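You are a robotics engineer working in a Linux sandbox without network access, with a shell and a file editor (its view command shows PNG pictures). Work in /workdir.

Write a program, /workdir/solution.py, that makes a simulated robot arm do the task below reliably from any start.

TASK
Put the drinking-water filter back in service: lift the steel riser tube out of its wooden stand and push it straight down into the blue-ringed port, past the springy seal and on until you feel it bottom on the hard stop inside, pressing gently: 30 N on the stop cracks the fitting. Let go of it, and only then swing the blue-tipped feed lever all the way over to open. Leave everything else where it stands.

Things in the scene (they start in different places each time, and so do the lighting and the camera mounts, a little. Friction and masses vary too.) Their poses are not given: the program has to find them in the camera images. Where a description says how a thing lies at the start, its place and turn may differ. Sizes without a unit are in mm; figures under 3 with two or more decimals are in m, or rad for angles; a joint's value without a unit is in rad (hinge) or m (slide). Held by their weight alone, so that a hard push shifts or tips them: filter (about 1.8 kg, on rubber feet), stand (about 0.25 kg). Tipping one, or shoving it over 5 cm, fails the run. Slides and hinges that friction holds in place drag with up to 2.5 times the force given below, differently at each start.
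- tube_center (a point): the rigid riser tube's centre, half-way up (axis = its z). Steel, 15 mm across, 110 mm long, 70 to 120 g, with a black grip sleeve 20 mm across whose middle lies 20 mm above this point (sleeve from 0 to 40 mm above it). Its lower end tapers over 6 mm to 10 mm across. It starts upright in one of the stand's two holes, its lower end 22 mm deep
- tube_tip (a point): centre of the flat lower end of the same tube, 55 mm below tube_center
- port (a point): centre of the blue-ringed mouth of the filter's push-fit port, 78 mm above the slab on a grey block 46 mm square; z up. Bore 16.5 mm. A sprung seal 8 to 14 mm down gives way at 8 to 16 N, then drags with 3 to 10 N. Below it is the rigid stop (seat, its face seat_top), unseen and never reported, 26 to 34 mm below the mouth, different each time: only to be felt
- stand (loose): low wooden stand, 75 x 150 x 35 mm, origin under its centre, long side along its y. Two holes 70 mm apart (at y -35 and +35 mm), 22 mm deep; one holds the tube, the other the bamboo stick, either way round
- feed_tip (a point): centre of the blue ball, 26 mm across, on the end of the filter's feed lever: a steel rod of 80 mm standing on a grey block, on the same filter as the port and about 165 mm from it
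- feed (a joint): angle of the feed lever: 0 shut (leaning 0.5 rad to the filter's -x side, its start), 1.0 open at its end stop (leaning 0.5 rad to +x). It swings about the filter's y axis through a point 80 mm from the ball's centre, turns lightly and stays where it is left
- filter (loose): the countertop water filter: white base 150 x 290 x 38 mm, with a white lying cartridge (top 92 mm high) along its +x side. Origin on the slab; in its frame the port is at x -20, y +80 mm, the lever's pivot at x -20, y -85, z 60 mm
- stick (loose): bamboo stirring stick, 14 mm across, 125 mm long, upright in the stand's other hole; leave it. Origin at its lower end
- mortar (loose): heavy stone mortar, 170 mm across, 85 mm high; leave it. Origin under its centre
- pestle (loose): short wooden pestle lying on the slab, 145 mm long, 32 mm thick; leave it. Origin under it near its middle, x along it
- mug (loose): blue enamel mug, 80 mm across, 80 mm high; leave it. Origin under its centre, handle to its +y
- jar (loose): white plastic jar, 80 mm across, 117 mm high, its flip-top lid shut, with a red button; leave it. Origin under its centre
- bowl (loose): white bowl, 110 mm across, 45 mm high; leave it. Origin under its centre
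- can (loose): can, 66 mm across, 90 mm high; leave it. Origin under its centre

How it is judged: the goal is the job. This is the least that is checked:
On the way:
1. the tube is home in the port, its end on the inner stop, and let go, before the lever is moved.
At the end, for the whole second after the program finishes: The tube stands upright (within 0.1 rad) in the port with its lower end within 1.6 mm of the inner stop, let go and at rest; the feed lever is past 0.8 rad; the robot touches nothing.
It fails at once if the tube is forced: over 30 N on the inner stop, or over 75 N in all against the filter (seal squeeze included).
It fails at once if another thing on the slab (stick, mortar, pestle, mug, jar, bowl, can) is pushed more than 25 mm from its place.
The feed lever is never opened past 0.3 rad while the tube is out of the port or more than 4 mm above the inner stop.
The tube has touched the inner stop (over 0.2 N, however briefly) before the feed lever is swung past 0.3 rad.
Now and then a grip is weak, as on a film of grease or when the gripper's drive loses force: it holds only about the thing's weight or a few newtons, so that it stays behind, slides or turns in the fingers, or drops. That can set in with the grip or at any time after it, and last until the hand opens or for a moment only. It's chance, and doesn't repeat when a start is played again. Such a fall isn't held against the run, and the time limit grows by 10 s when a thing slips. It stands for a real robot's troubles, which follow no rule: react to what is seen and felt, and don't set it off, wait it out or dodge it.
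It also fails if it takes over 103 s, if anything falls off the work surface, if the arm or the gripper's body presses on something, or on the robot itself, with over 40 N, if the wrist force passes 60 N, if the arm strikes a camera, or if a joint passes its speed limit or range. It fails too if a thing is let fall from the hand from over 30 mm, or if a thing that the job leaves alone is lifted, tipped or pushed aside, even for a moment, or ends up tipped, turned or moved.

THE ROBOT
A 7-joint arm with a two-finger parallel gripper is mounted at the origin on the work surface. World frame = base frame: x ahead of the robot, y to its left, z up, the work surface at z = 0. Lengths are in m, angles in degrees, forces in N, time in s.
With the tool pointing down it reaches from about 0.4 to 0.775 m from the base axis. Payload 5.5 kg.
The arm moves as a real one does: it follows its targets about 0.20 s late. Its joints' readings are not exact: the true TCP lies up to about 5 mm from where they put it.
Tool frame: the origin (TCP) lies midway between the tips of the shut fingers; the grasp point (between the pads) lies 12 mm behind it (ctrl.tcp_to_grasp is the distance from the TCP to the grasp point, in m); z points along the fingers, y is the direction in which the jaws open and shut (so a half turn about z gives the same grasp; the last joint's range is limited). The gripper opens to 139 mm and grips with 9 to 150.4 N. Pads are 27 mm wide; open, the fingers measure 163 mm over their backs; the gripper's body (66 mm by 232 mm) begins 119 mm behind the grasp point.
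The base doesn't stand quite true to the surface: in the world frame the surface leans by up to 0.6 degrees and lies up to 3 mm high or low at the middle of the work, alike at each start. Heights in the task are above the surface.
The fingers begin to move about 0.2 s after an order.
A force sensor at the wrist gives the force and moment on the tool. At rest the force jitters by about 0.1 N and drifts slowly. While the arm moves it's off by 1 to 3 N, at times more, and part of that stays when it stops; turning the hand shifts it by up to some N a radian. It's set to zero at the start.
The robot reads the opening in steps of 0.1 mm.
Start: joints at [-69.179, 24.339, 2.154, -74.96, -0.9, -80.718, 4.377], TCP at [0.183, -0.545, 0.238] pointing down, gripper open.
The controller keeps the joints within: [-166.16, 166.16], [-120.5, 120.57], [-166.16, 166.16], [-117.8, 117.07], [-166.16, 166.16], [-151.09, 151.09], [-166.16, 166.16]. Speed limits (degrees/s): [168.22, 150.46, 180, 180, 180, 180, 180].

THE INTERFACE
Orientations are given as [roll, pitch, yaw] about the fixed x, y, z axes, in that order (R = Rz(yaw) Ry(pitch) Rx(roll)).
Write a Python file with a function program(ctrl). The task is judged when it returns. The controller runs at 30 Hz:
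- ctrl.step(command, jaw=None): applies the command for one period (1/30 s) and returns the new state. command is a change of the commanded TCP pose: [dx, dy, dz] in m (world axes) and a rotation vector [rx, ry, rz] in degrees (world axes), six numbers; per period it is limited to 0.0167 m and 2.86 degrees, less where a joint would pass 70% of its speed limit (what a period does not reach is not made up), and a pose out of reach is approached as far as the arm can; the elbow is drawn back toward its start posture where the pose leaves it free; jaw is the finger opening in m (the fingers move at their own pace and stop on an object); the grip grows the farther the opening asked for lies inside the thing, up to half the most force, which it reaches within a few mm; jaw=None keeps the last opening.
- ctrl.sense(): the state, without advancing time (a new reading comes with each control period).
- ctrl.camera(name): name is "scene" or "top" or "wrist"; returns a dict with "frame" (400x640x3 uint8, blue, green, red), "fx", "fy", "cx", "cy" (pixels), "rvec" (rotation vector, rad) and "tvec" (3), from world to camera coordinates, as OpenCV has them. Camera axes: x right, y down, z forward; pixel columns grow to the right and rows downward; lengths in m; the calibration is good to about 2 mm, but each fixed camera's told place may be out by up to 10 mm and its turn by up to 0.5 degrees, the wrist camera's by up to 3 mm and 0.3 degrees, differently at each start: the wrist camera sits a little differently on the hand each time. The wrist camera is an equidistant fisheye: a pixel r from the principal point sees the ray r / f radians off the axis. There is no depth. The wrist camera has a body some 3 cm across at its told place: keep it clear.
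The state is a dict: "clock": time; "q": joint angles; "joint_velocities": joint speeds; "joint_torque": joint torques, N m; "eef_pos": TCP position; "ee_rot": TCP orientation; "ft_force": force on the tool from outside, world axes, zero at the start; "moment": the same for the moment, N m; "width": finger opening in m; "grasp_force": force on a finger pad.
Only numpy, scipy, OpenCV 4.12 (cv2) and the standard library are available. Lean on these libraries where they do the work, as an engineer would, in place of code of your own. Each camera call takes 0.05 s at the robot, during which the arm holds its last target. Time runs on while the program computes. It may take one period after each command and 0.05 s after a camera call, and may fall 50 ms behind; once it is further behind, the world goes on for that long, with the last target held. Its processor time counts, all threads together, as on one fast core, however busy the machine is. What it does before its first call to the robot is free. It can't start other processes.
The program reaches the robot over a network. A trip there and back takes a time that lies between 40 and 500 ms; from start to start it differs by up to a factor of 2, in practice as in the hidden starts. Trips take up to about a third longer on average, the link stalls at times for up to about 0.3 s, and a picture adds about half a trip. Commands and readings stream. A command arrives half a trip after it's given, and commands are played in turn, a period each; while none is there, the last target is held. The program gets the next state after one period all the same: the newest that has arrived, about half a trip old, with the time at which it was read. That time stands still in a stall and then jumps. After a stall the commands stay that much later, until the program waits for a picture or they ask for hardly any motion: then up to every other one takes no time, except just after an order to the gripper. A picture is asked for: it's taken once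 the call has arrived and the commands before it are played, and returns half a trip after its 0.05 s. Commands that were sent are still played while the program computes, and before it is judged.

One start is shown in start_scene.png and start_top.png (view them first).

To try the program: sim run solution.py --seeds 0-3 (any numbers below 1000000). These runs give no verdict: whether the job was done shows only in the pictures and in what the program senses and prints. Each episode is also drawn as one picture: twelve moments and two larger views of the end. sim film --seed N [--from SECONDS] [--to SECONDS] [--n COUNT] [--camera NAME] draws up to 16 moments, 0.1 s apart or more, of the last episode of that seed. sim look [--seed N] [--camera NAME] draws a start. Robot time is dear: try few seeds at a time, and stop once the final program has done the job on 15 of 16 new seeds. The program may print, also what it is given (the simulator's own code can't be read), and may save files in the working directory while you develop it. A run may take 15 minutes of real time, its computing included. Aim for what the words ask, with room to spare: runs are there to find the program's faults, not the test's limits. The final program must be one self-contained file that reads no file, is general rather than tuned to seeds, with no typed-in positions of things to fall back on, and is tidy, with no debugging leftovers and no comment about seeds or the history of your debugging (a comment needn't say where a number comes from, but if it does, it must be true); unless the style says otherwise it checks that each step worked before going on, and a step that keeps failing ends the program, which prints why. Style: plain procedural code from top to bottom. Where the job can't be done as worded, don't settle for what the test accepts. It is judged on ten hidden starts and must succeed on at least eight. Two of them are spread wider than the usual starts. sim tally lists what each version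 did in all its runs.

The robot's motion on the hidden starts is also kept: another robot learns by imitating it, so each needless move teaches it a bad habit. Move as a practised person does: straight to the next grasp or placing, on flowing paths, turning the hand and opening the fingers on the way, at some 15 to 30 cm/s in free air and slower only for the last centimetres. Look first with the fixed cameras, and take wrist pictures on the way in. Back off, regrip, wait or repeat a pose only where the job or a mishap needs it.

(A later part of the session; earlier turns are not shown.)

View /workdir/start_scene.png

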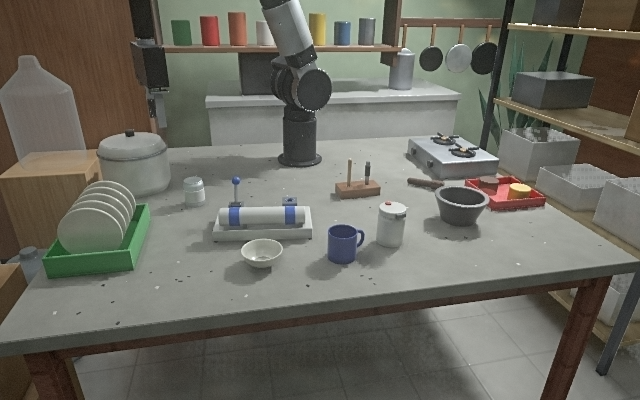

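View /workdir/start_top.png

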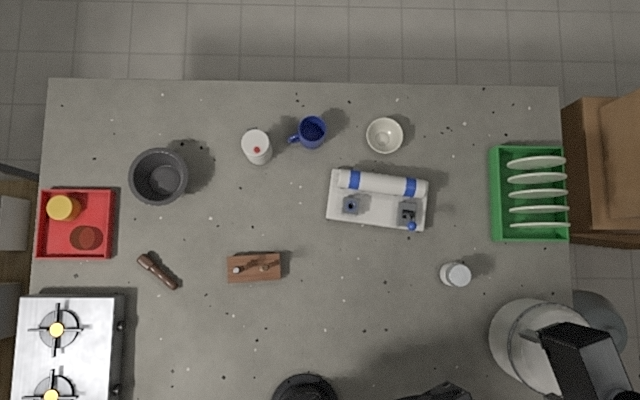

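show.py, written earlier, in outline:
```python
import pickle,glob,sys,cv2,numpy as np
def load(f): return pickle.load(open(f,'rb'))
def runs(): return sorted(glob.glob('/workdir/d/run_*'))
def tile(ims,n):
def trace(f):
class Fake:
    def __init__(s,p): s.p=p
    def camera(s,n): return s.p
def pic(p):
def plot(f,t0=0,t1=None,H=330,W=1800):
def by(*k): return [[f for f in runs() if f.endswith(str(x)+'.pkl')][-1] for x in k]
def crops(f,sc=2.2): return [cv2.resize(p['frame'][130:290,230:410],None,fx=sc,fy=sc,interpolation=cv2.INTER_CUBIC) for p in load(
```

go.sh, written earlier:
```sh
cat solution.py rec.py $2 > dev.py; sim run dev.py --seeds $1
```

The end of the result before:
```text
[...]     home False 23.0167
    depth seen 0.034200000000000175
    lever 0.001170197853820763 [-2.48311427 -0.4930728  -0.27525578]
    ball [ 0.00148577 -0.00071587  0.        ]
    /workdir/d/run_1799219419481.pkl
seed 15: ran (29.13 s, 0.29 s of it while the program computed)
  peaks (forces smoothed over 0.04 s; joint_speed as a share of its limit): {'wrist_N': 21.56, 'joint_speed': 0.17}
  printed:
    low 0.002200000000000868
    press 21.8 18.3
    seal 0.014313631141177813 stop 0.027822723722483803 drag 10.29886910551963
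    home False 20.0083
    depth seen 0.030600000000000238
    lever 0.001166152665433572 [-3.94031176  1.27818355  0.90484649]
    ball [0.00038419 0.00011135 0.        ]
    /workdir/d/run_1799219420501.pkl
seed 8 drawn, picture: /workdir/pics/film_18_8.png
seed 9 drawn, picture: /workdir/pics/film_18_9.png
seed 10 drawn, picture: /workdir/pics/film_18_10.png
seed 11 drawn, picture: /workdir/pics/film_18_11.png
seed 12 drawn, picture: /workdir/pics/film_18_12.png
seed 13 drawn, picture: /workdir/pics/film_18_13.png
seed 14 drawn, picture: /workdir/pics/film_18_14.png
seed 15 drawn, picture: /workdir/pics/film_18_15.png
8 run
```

```bash
cd /workdir; python3 -c "
from show import *
F=by(381000,377534,373700,379592,412842,409318,419481,420501)
cv2.imwrite('m.png',np.vstack([plot(f,H=250) for f in F]))
cv2.imwrite('m2.png',tile(sum([crops(f) for f in F[4:7]],[]),4))"
```

View /workdir/m.png

View /workdir/m2.png

View /workdir/pics/film_18_13.png

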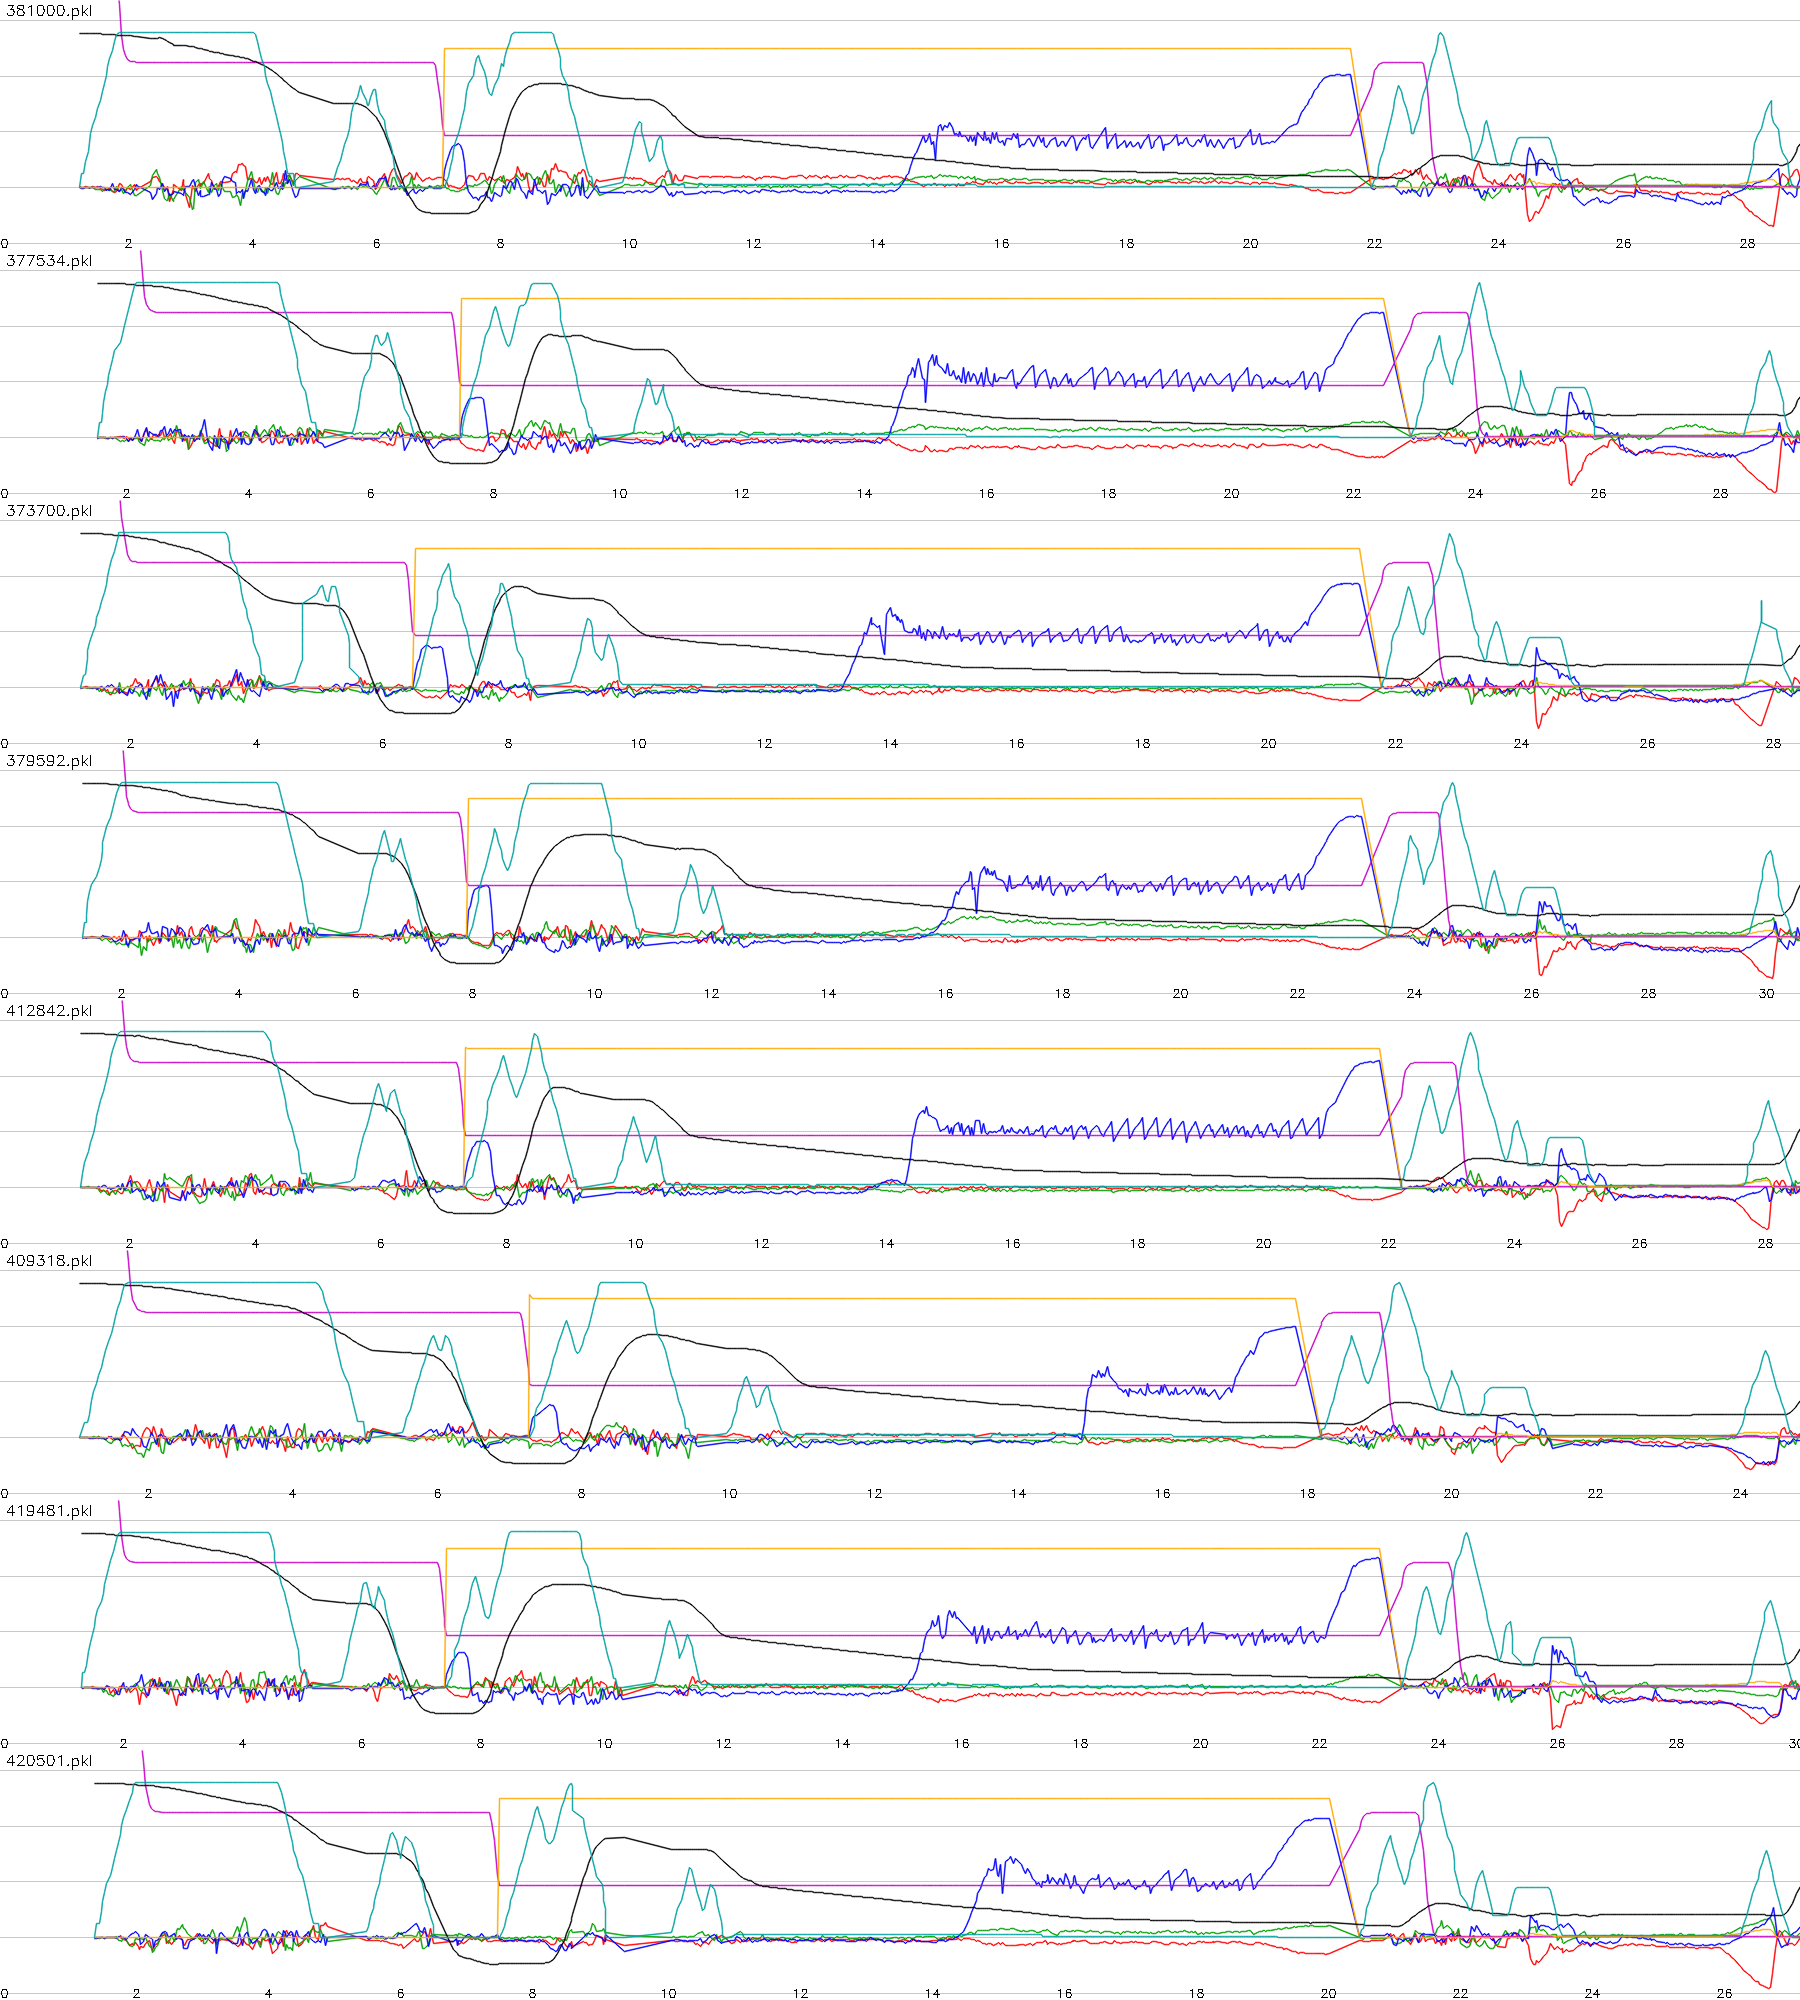

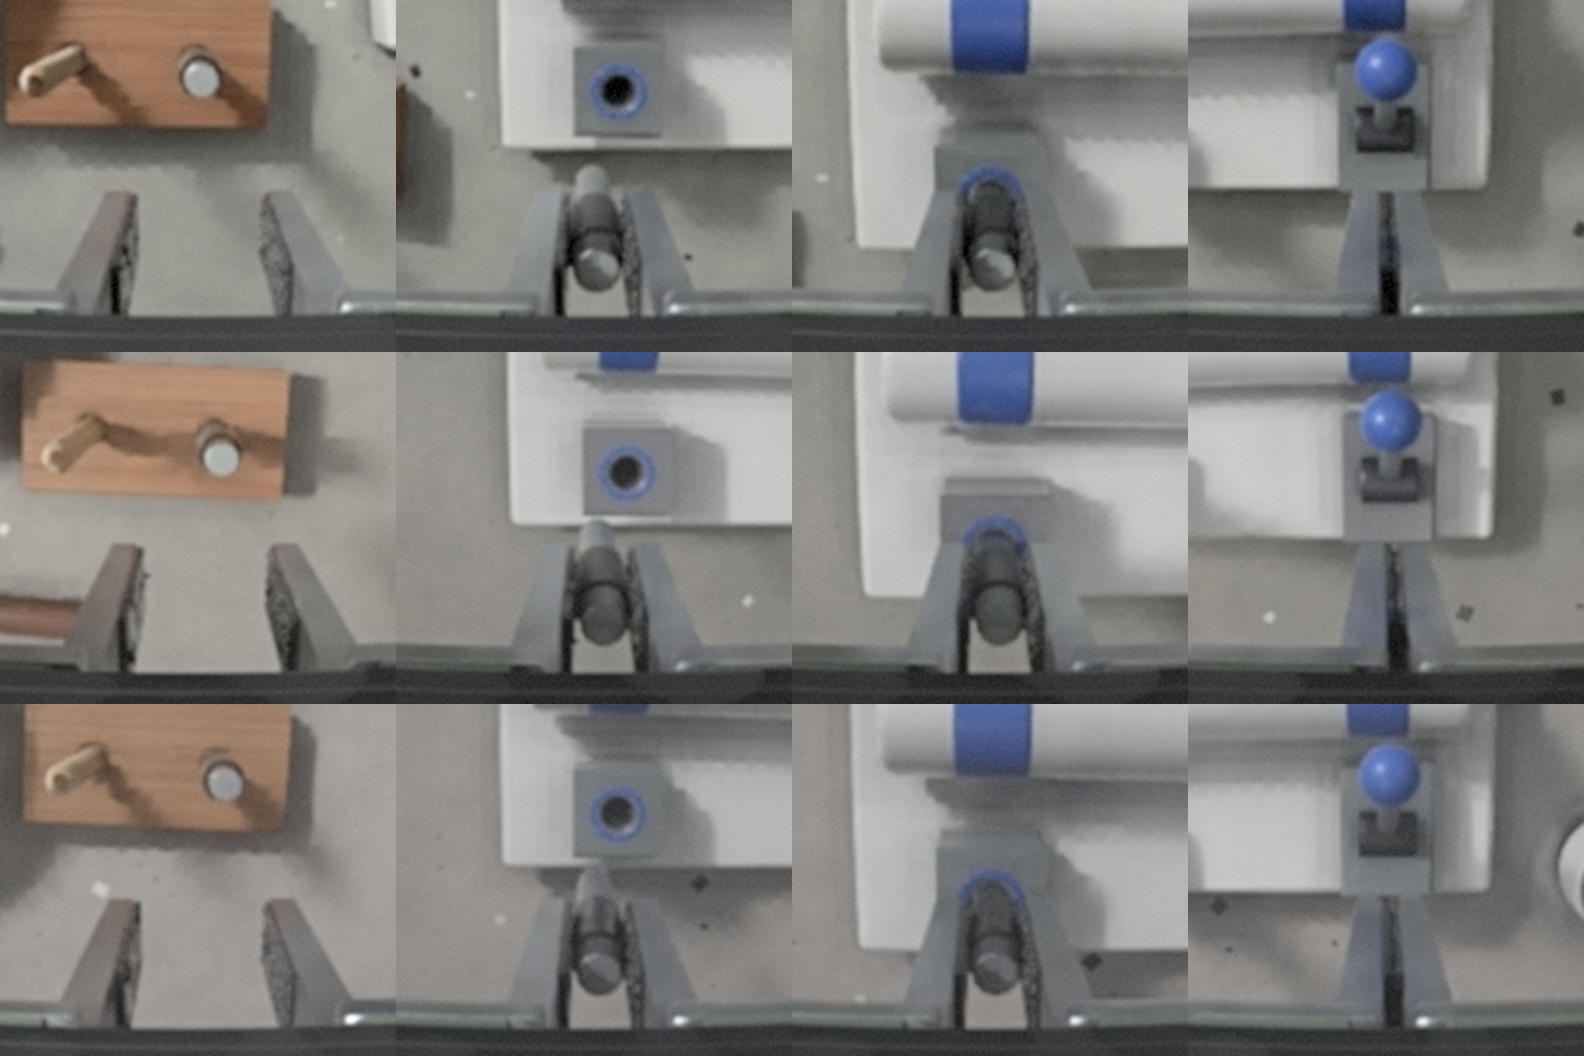

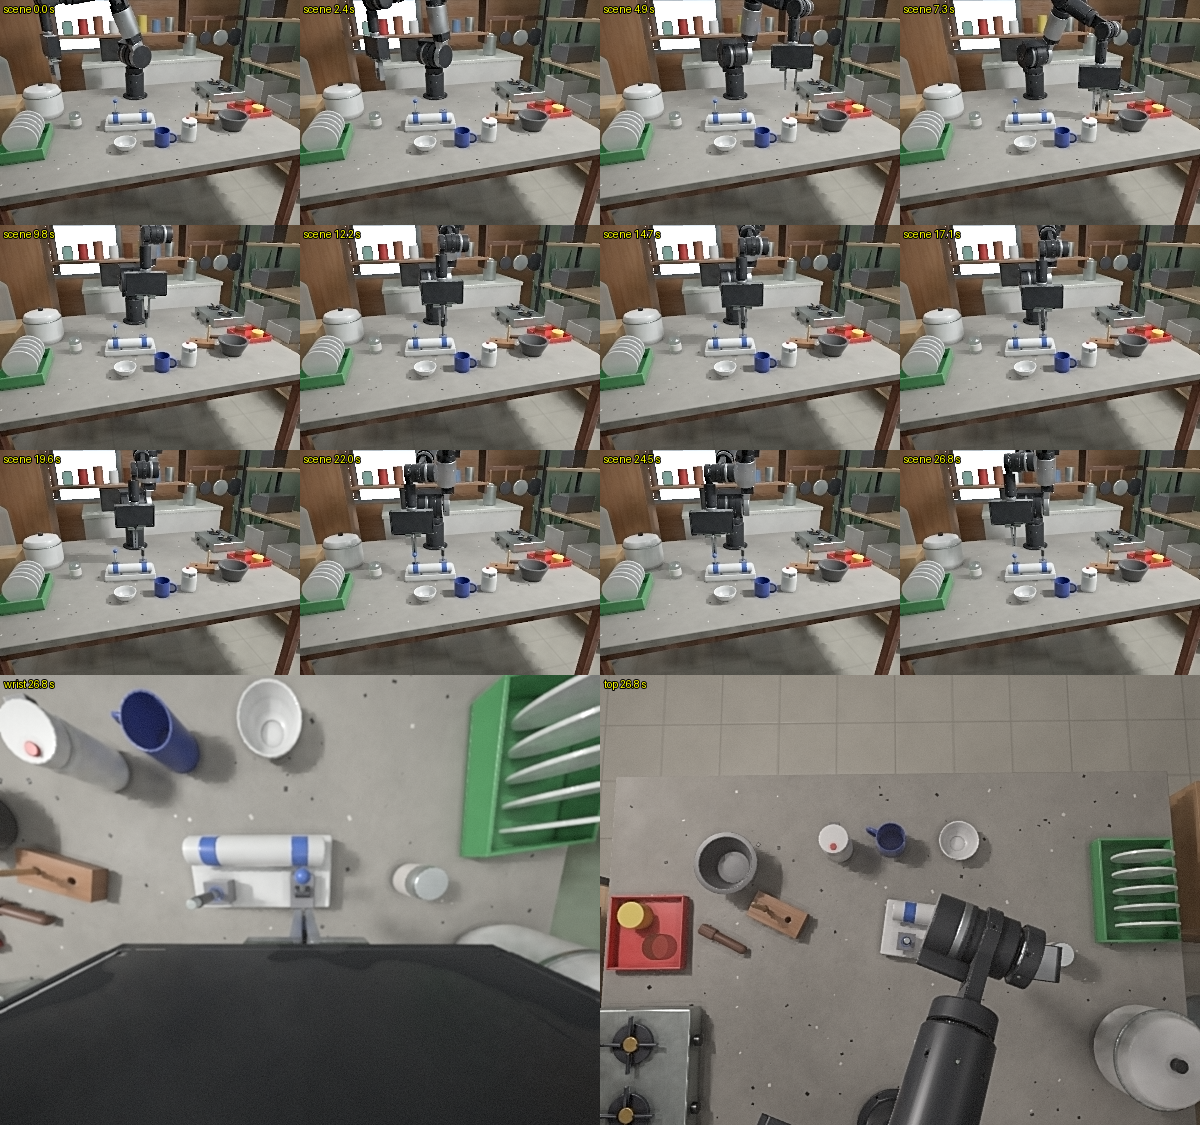

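```bash
cd /workdir; cat > inj.py <<'E'

# dev only: let the tube go during the carry
_step=_Rec.step
def _inj(s,cmd,jaw=None):
    if not hasattr(s,'n'): s.n=0; s.when=None
    st=s.log[-1][2] if s.log else None
    if st is not None and (s.n or st['grasp_force']>40): s.n+=1
    if s.when is None and s.n: s.when=LO+int(st['eef_pos'][0]*1e5)%(HI-LO); print('drop at',s.when)
    if s.n and s.when<=s.n<s.when+10: jaw=0.0215
    return _step(s,cmd,jaw)
_Rec.step=_inj
LO,HI=22,65
E
cat > e3.py <<'E'
def _program(ctrl):
    layout = survey(ctrl); arm = connect(ctrl)
    take_from_stand(arm, layout); ok=carry_to_port(arm, layout); hold(arm,1.0,until=is_empty)
    print(ok, arm.state['eef_pos'], arm.state['width'], layout)
    arm.jaw=JAW_OPEN
    p=(layout.tube+layout.port)/2
    move(arm,[at_height(p,0.25)],hand_down(heading(p),p))
    for i in range(3): look(arm); hold(arm,0.7)
    shoot(ctrl,'scene')
E
cat inj.py e3.py > x.py; sh go.sh 16-19 x.py; python3 -c "
from show import *
cv2.imwrite('m.png',tile([p['frame'] for f in runs()[-4:] for p in [load(f)['pics'][i] for i in (-4,-2,-1)]],3))"
```

View /workdir/m.png

```text
seed 16: ran (16.29 s, 0.39 s of it while the program computed)
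  peaks (forces smoothed over 0.04 s; joint_speed as a share of its limit): {'wrist_N': 6.26, 'joint_speed': 0.17}
  printed:
    drop at 43
    True [ 0.53729383 -0.01596537  0.17927964] 0.01012 namespace(port=array([ 0.57044614, -0.02007195,  0.078     ]), ball=array([ 0.51622643, -0.18055951,  0.1302066 ]), filter_yaw=np.float64(-0.09741153220770996), tube=array([0.64021559, 0.15051302, 0.        ]), stick=array([0.61858441, 0.21708698, 0.        ]), stand_yaw=np.float64(0.3141592653589793))
    /workdir/d/run_1799219513243.pkl
seed 17: ran (17.37 s, 0.59 s of it while the program computed)
  peaks (forces smoothed over 0.04 s; joint_speed as a share of its limit): {'wrist_N': 8.21, 'joint_speed': 0.17}
  printed:
    drop at 37
    False [ 0.55704605 -0.06768909  0.18860382] 0.00874 namespace(port=array([ 0.60785645, -0.1400264 ,  0.078     ]), ball=array([ 0.55479358, -0.30090015,  0.1302066 ]), filter_yaw=np.float64(-0.09021193531089446), tube=array([0.49207691, 0.18276483, 0.        ]), stick=array([0.47752309, 0.25123517, 0.        ]), stand_yaw=np.float64(0.20943951023931956))
    /workdir/d/run_1799219514139.pkl
seed 18: ran (15.45 s, 0.46 s of it while the program computed)
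  peaks (forces smoothed over 0.04 s; joint_speed as a share of its limit): {'wrist_N': 8.93, 'joint_speed': 0.18}
  printed:
    drop at 51
    True [ 0.446911   -0.07746291  0.17950989] 0.01058 namespace(port=array([ 0.47966323, -0.08602208,  0.078     ]), ball=array([ 0.39974731, -0.23538566,  0.1302066 ]), filter_yaw=np.float64(-0.2628944444162531), tube=array([0.43627691, 0.06096483, 0.        ]), stick=array([0.42172309, 0.12943517, 0.        ]), stand_yaw=np.float64(0.20943951023931956))
    /workdir/d/run_1799219521572.pkl
seed 19: ran (15.8 s, 0.38 s of it while the program computed)
  peaks (forces smoothed over 0.04 s; joint_speed as a share of its limit): {'wrist_N': 7.53, 'joint_speed': 0.16}
  printed:
    drop at 48
    True [ 0.41714867 -0.12228323  0.17929541] 0.01058 namespace(port=array([ 0.44900597, -0.13218817,  0.078     ]), ball=array([ 0.36794711, -0.28093457,  0.1302066 ]), filter_yaw=np.float64(-0.27056235960575037), tube=array([0.5606, 0.0774, 0.    ]), stick=array([0.5606, 0.1474, 0.    ]), stand_yaw=np.float64(0.0))
    /workdir/d/run_1799219515919.pkl
seed 16 drawn, picture: /workdir/pics/film_22_16.png
seed 17 drawn, picture: /workdir/pics/film_22_17.png
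seed 18 drawn, picture: /workdir/pics/film_22_18.png
seed 19 drawn, picture: /workdir/pics/film_22_19.png
4 run
```

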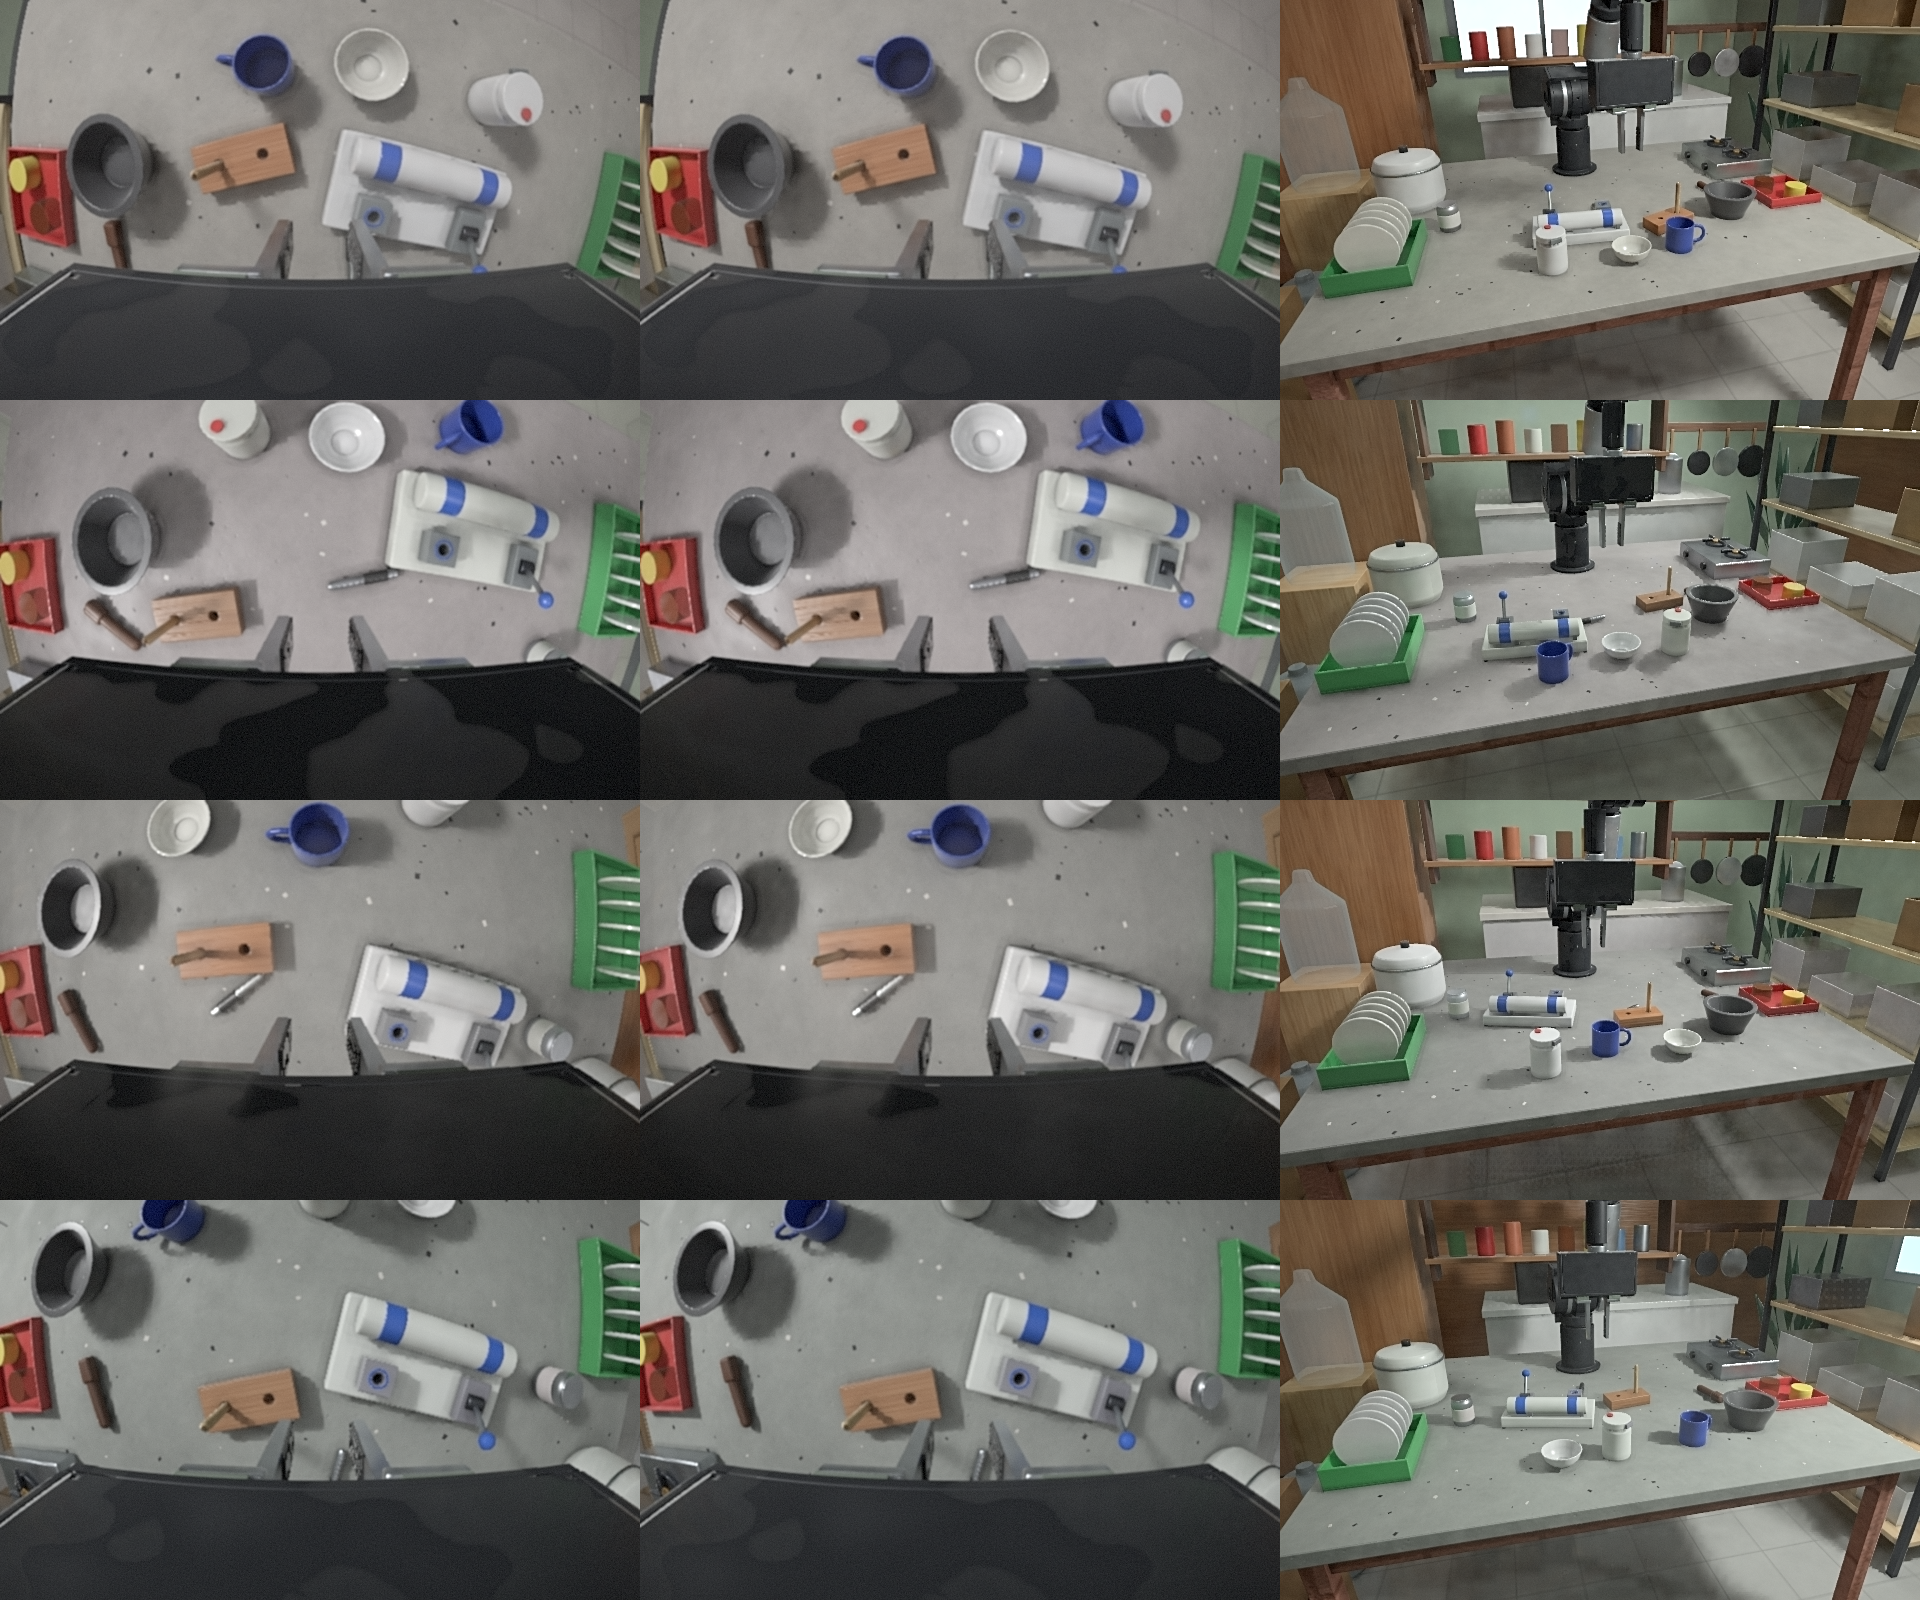

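```bash
cd /workdir; cat > kin.py <<'E'
from show import *
from scipy.optimize import least_squares
from scipy.spatial.transform import Rotation as R
def fk(q,p,sg=(1,1,1,-1,1,1,1)):
    ax='zyzyzyz';Rm=R.identity();x=np.zeros(3);L=[p[0],0,p[1],0,p[2],0,p[3]]
    for i in range(7):
        x=x+Rm.apply([p[4] if i==2 else p[5] if i==4 else 0,0,L[i]]) if i!=6 else x
        if i==6: Rm=Rm*R.from_euler('z',sg[i]*q[i]);x=x+Rm.apply([0,0,p[3]]);break
        Rm=Rm*R.from_euler(ax[i],sg[i]*q[i])
    return x,Rm
if __name__=='__main__':
    import itertools
    S=[l[2] for f in runs()[-8:] for l in load(f)['log'][::40]]
    Q=[np.radians(s['q']) for s in S];X=np.array([s['eef_pos'] for s in S])
    for s3,s5,s6,s7 in itertools.product((1,-1),repeat=4):
        sg=(1,1,s3,-1,s5,s6,s7)
        e=[(fk(q,np.zeros(6),sg)[1].inv()*R.from_euler('xyz',s['ee_rot'],degrees=True)).as_rotvec(degrees=True) for q,s in list(zip(Q,S))[::6]]
        e=np.abs(e)
        if np.std(e,0).max()<.5:
            r=least_squares(lambda p:(np.array([fk(q,p,sg)[0] for q in Q])-X).ravel(),[.3,.4,.4,.4,0,0]);print(sg,e.mean(0),r.x.round(4),np.abs(r.fun).max())
E
python3 kin.py;  python3 -c "
from show import *
ims=[]
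for f in runs()[-4:]:
    for p in load(f)['pics'][-4:-1]: print(p['state']['eef_pos'])
F=by(514139,515919)
cv2.imwrite('m.png',np.hstack([cv2.resize(load(f)['pics'][-2]['frame'][a:a+80,b:b+120],None,fx=7,fy=7,interpolation=cv2.INTER_CUBIC) for f,a,b in zip(F,(140,150),(305,180))]))"
```

View /workdir/m.png

```text
(1, 1, 1, -1, 1, -1, 1) [1.47181301e-14 2.39046999e-14 1.80000000e+02] [6.387  0.4927 0.372  6.5071 0.0107 0.0317] 0.05139269215183345
[0.6049207  0.06420264 0.24987483]
[0.60538903 0.06480982 0.25028757]
[0.60538249 0.06486977 0.25027874]
[0.54999788 0.02003352 0.24962686]
[0.5499946  0.02095023 0.25086386]
[0.5500042  0.02100672 0.25026491]
[ 0.50429421 -0.02824531  0.24989216]
[ 0.50484799 -0.02778527  0.25025746]
[ 0.50480796 -0.02774924  0.25025646]
[ 0.45784124 -0.01352029  0.24926392]
[ 0.45802203 -0.01290418  0.25040338]
[ 0.45796075 -0.01287069  0.25023744]
```

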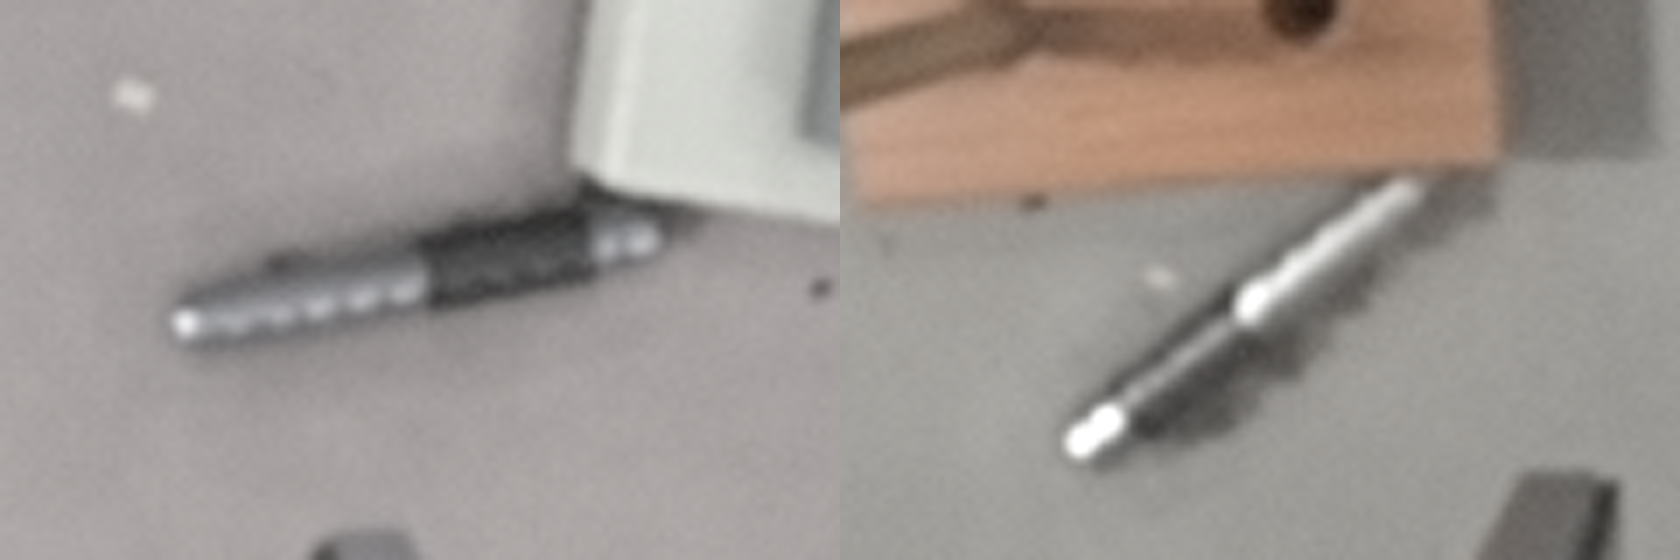

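```bash
cd /workdir; cat > kin.py <<'E'
from show import *
from scipy.spatial.transform import Rotation as R
sg=(1,1,1,-1,1,-1,1)
def frames(q):
    Rm=R.identity();out=[np.eye(3)]
    for a,s,x in zip('zyzyzyz',sg,q): Rm=Rm*R.from_euler(a,s*x);out.append(Rm.as_matrix())
    return out
S=[l[2] for f in runs() for l in load(f)['log'][::25]]
Q=[np.radians(s['q']) for s in S];X=np.array([s['eef_pos'] for s in S])
A=np.vstack([np.hstack(frames(q)) for q in Q])
keep=[2, 3,4, 6,8, 9,10, 12,14, 15,16, 18,20, 21,22]
c=np.zeros(24);c[keep]=np.linalg.lstsq(A[:,keep],X.ravel())[0]
def fk(q): F=frames(q);return np.hstack(F)@c,F[-1]@np.diag([-1,-1,1])
if __name__=='__main__':
    print(c.reshape(8,3).round(4),np.abs(A@c-X.ravel()).max())
E
python3 kin.py
```

```text
[[ 0.      0.      0.3235]
 [-0.      0.0992  0.    ]
 [ 0.      0.      0.467 ]
 [-0.     -0.0761  0.    ]
 [-0.      0.      0.3825]
 [-0.     -0.0598  0.    ]
 [-0.      0.      0.4477]
 [ 0.      0.      0.    ]] 1.4432899320127035e-15
```

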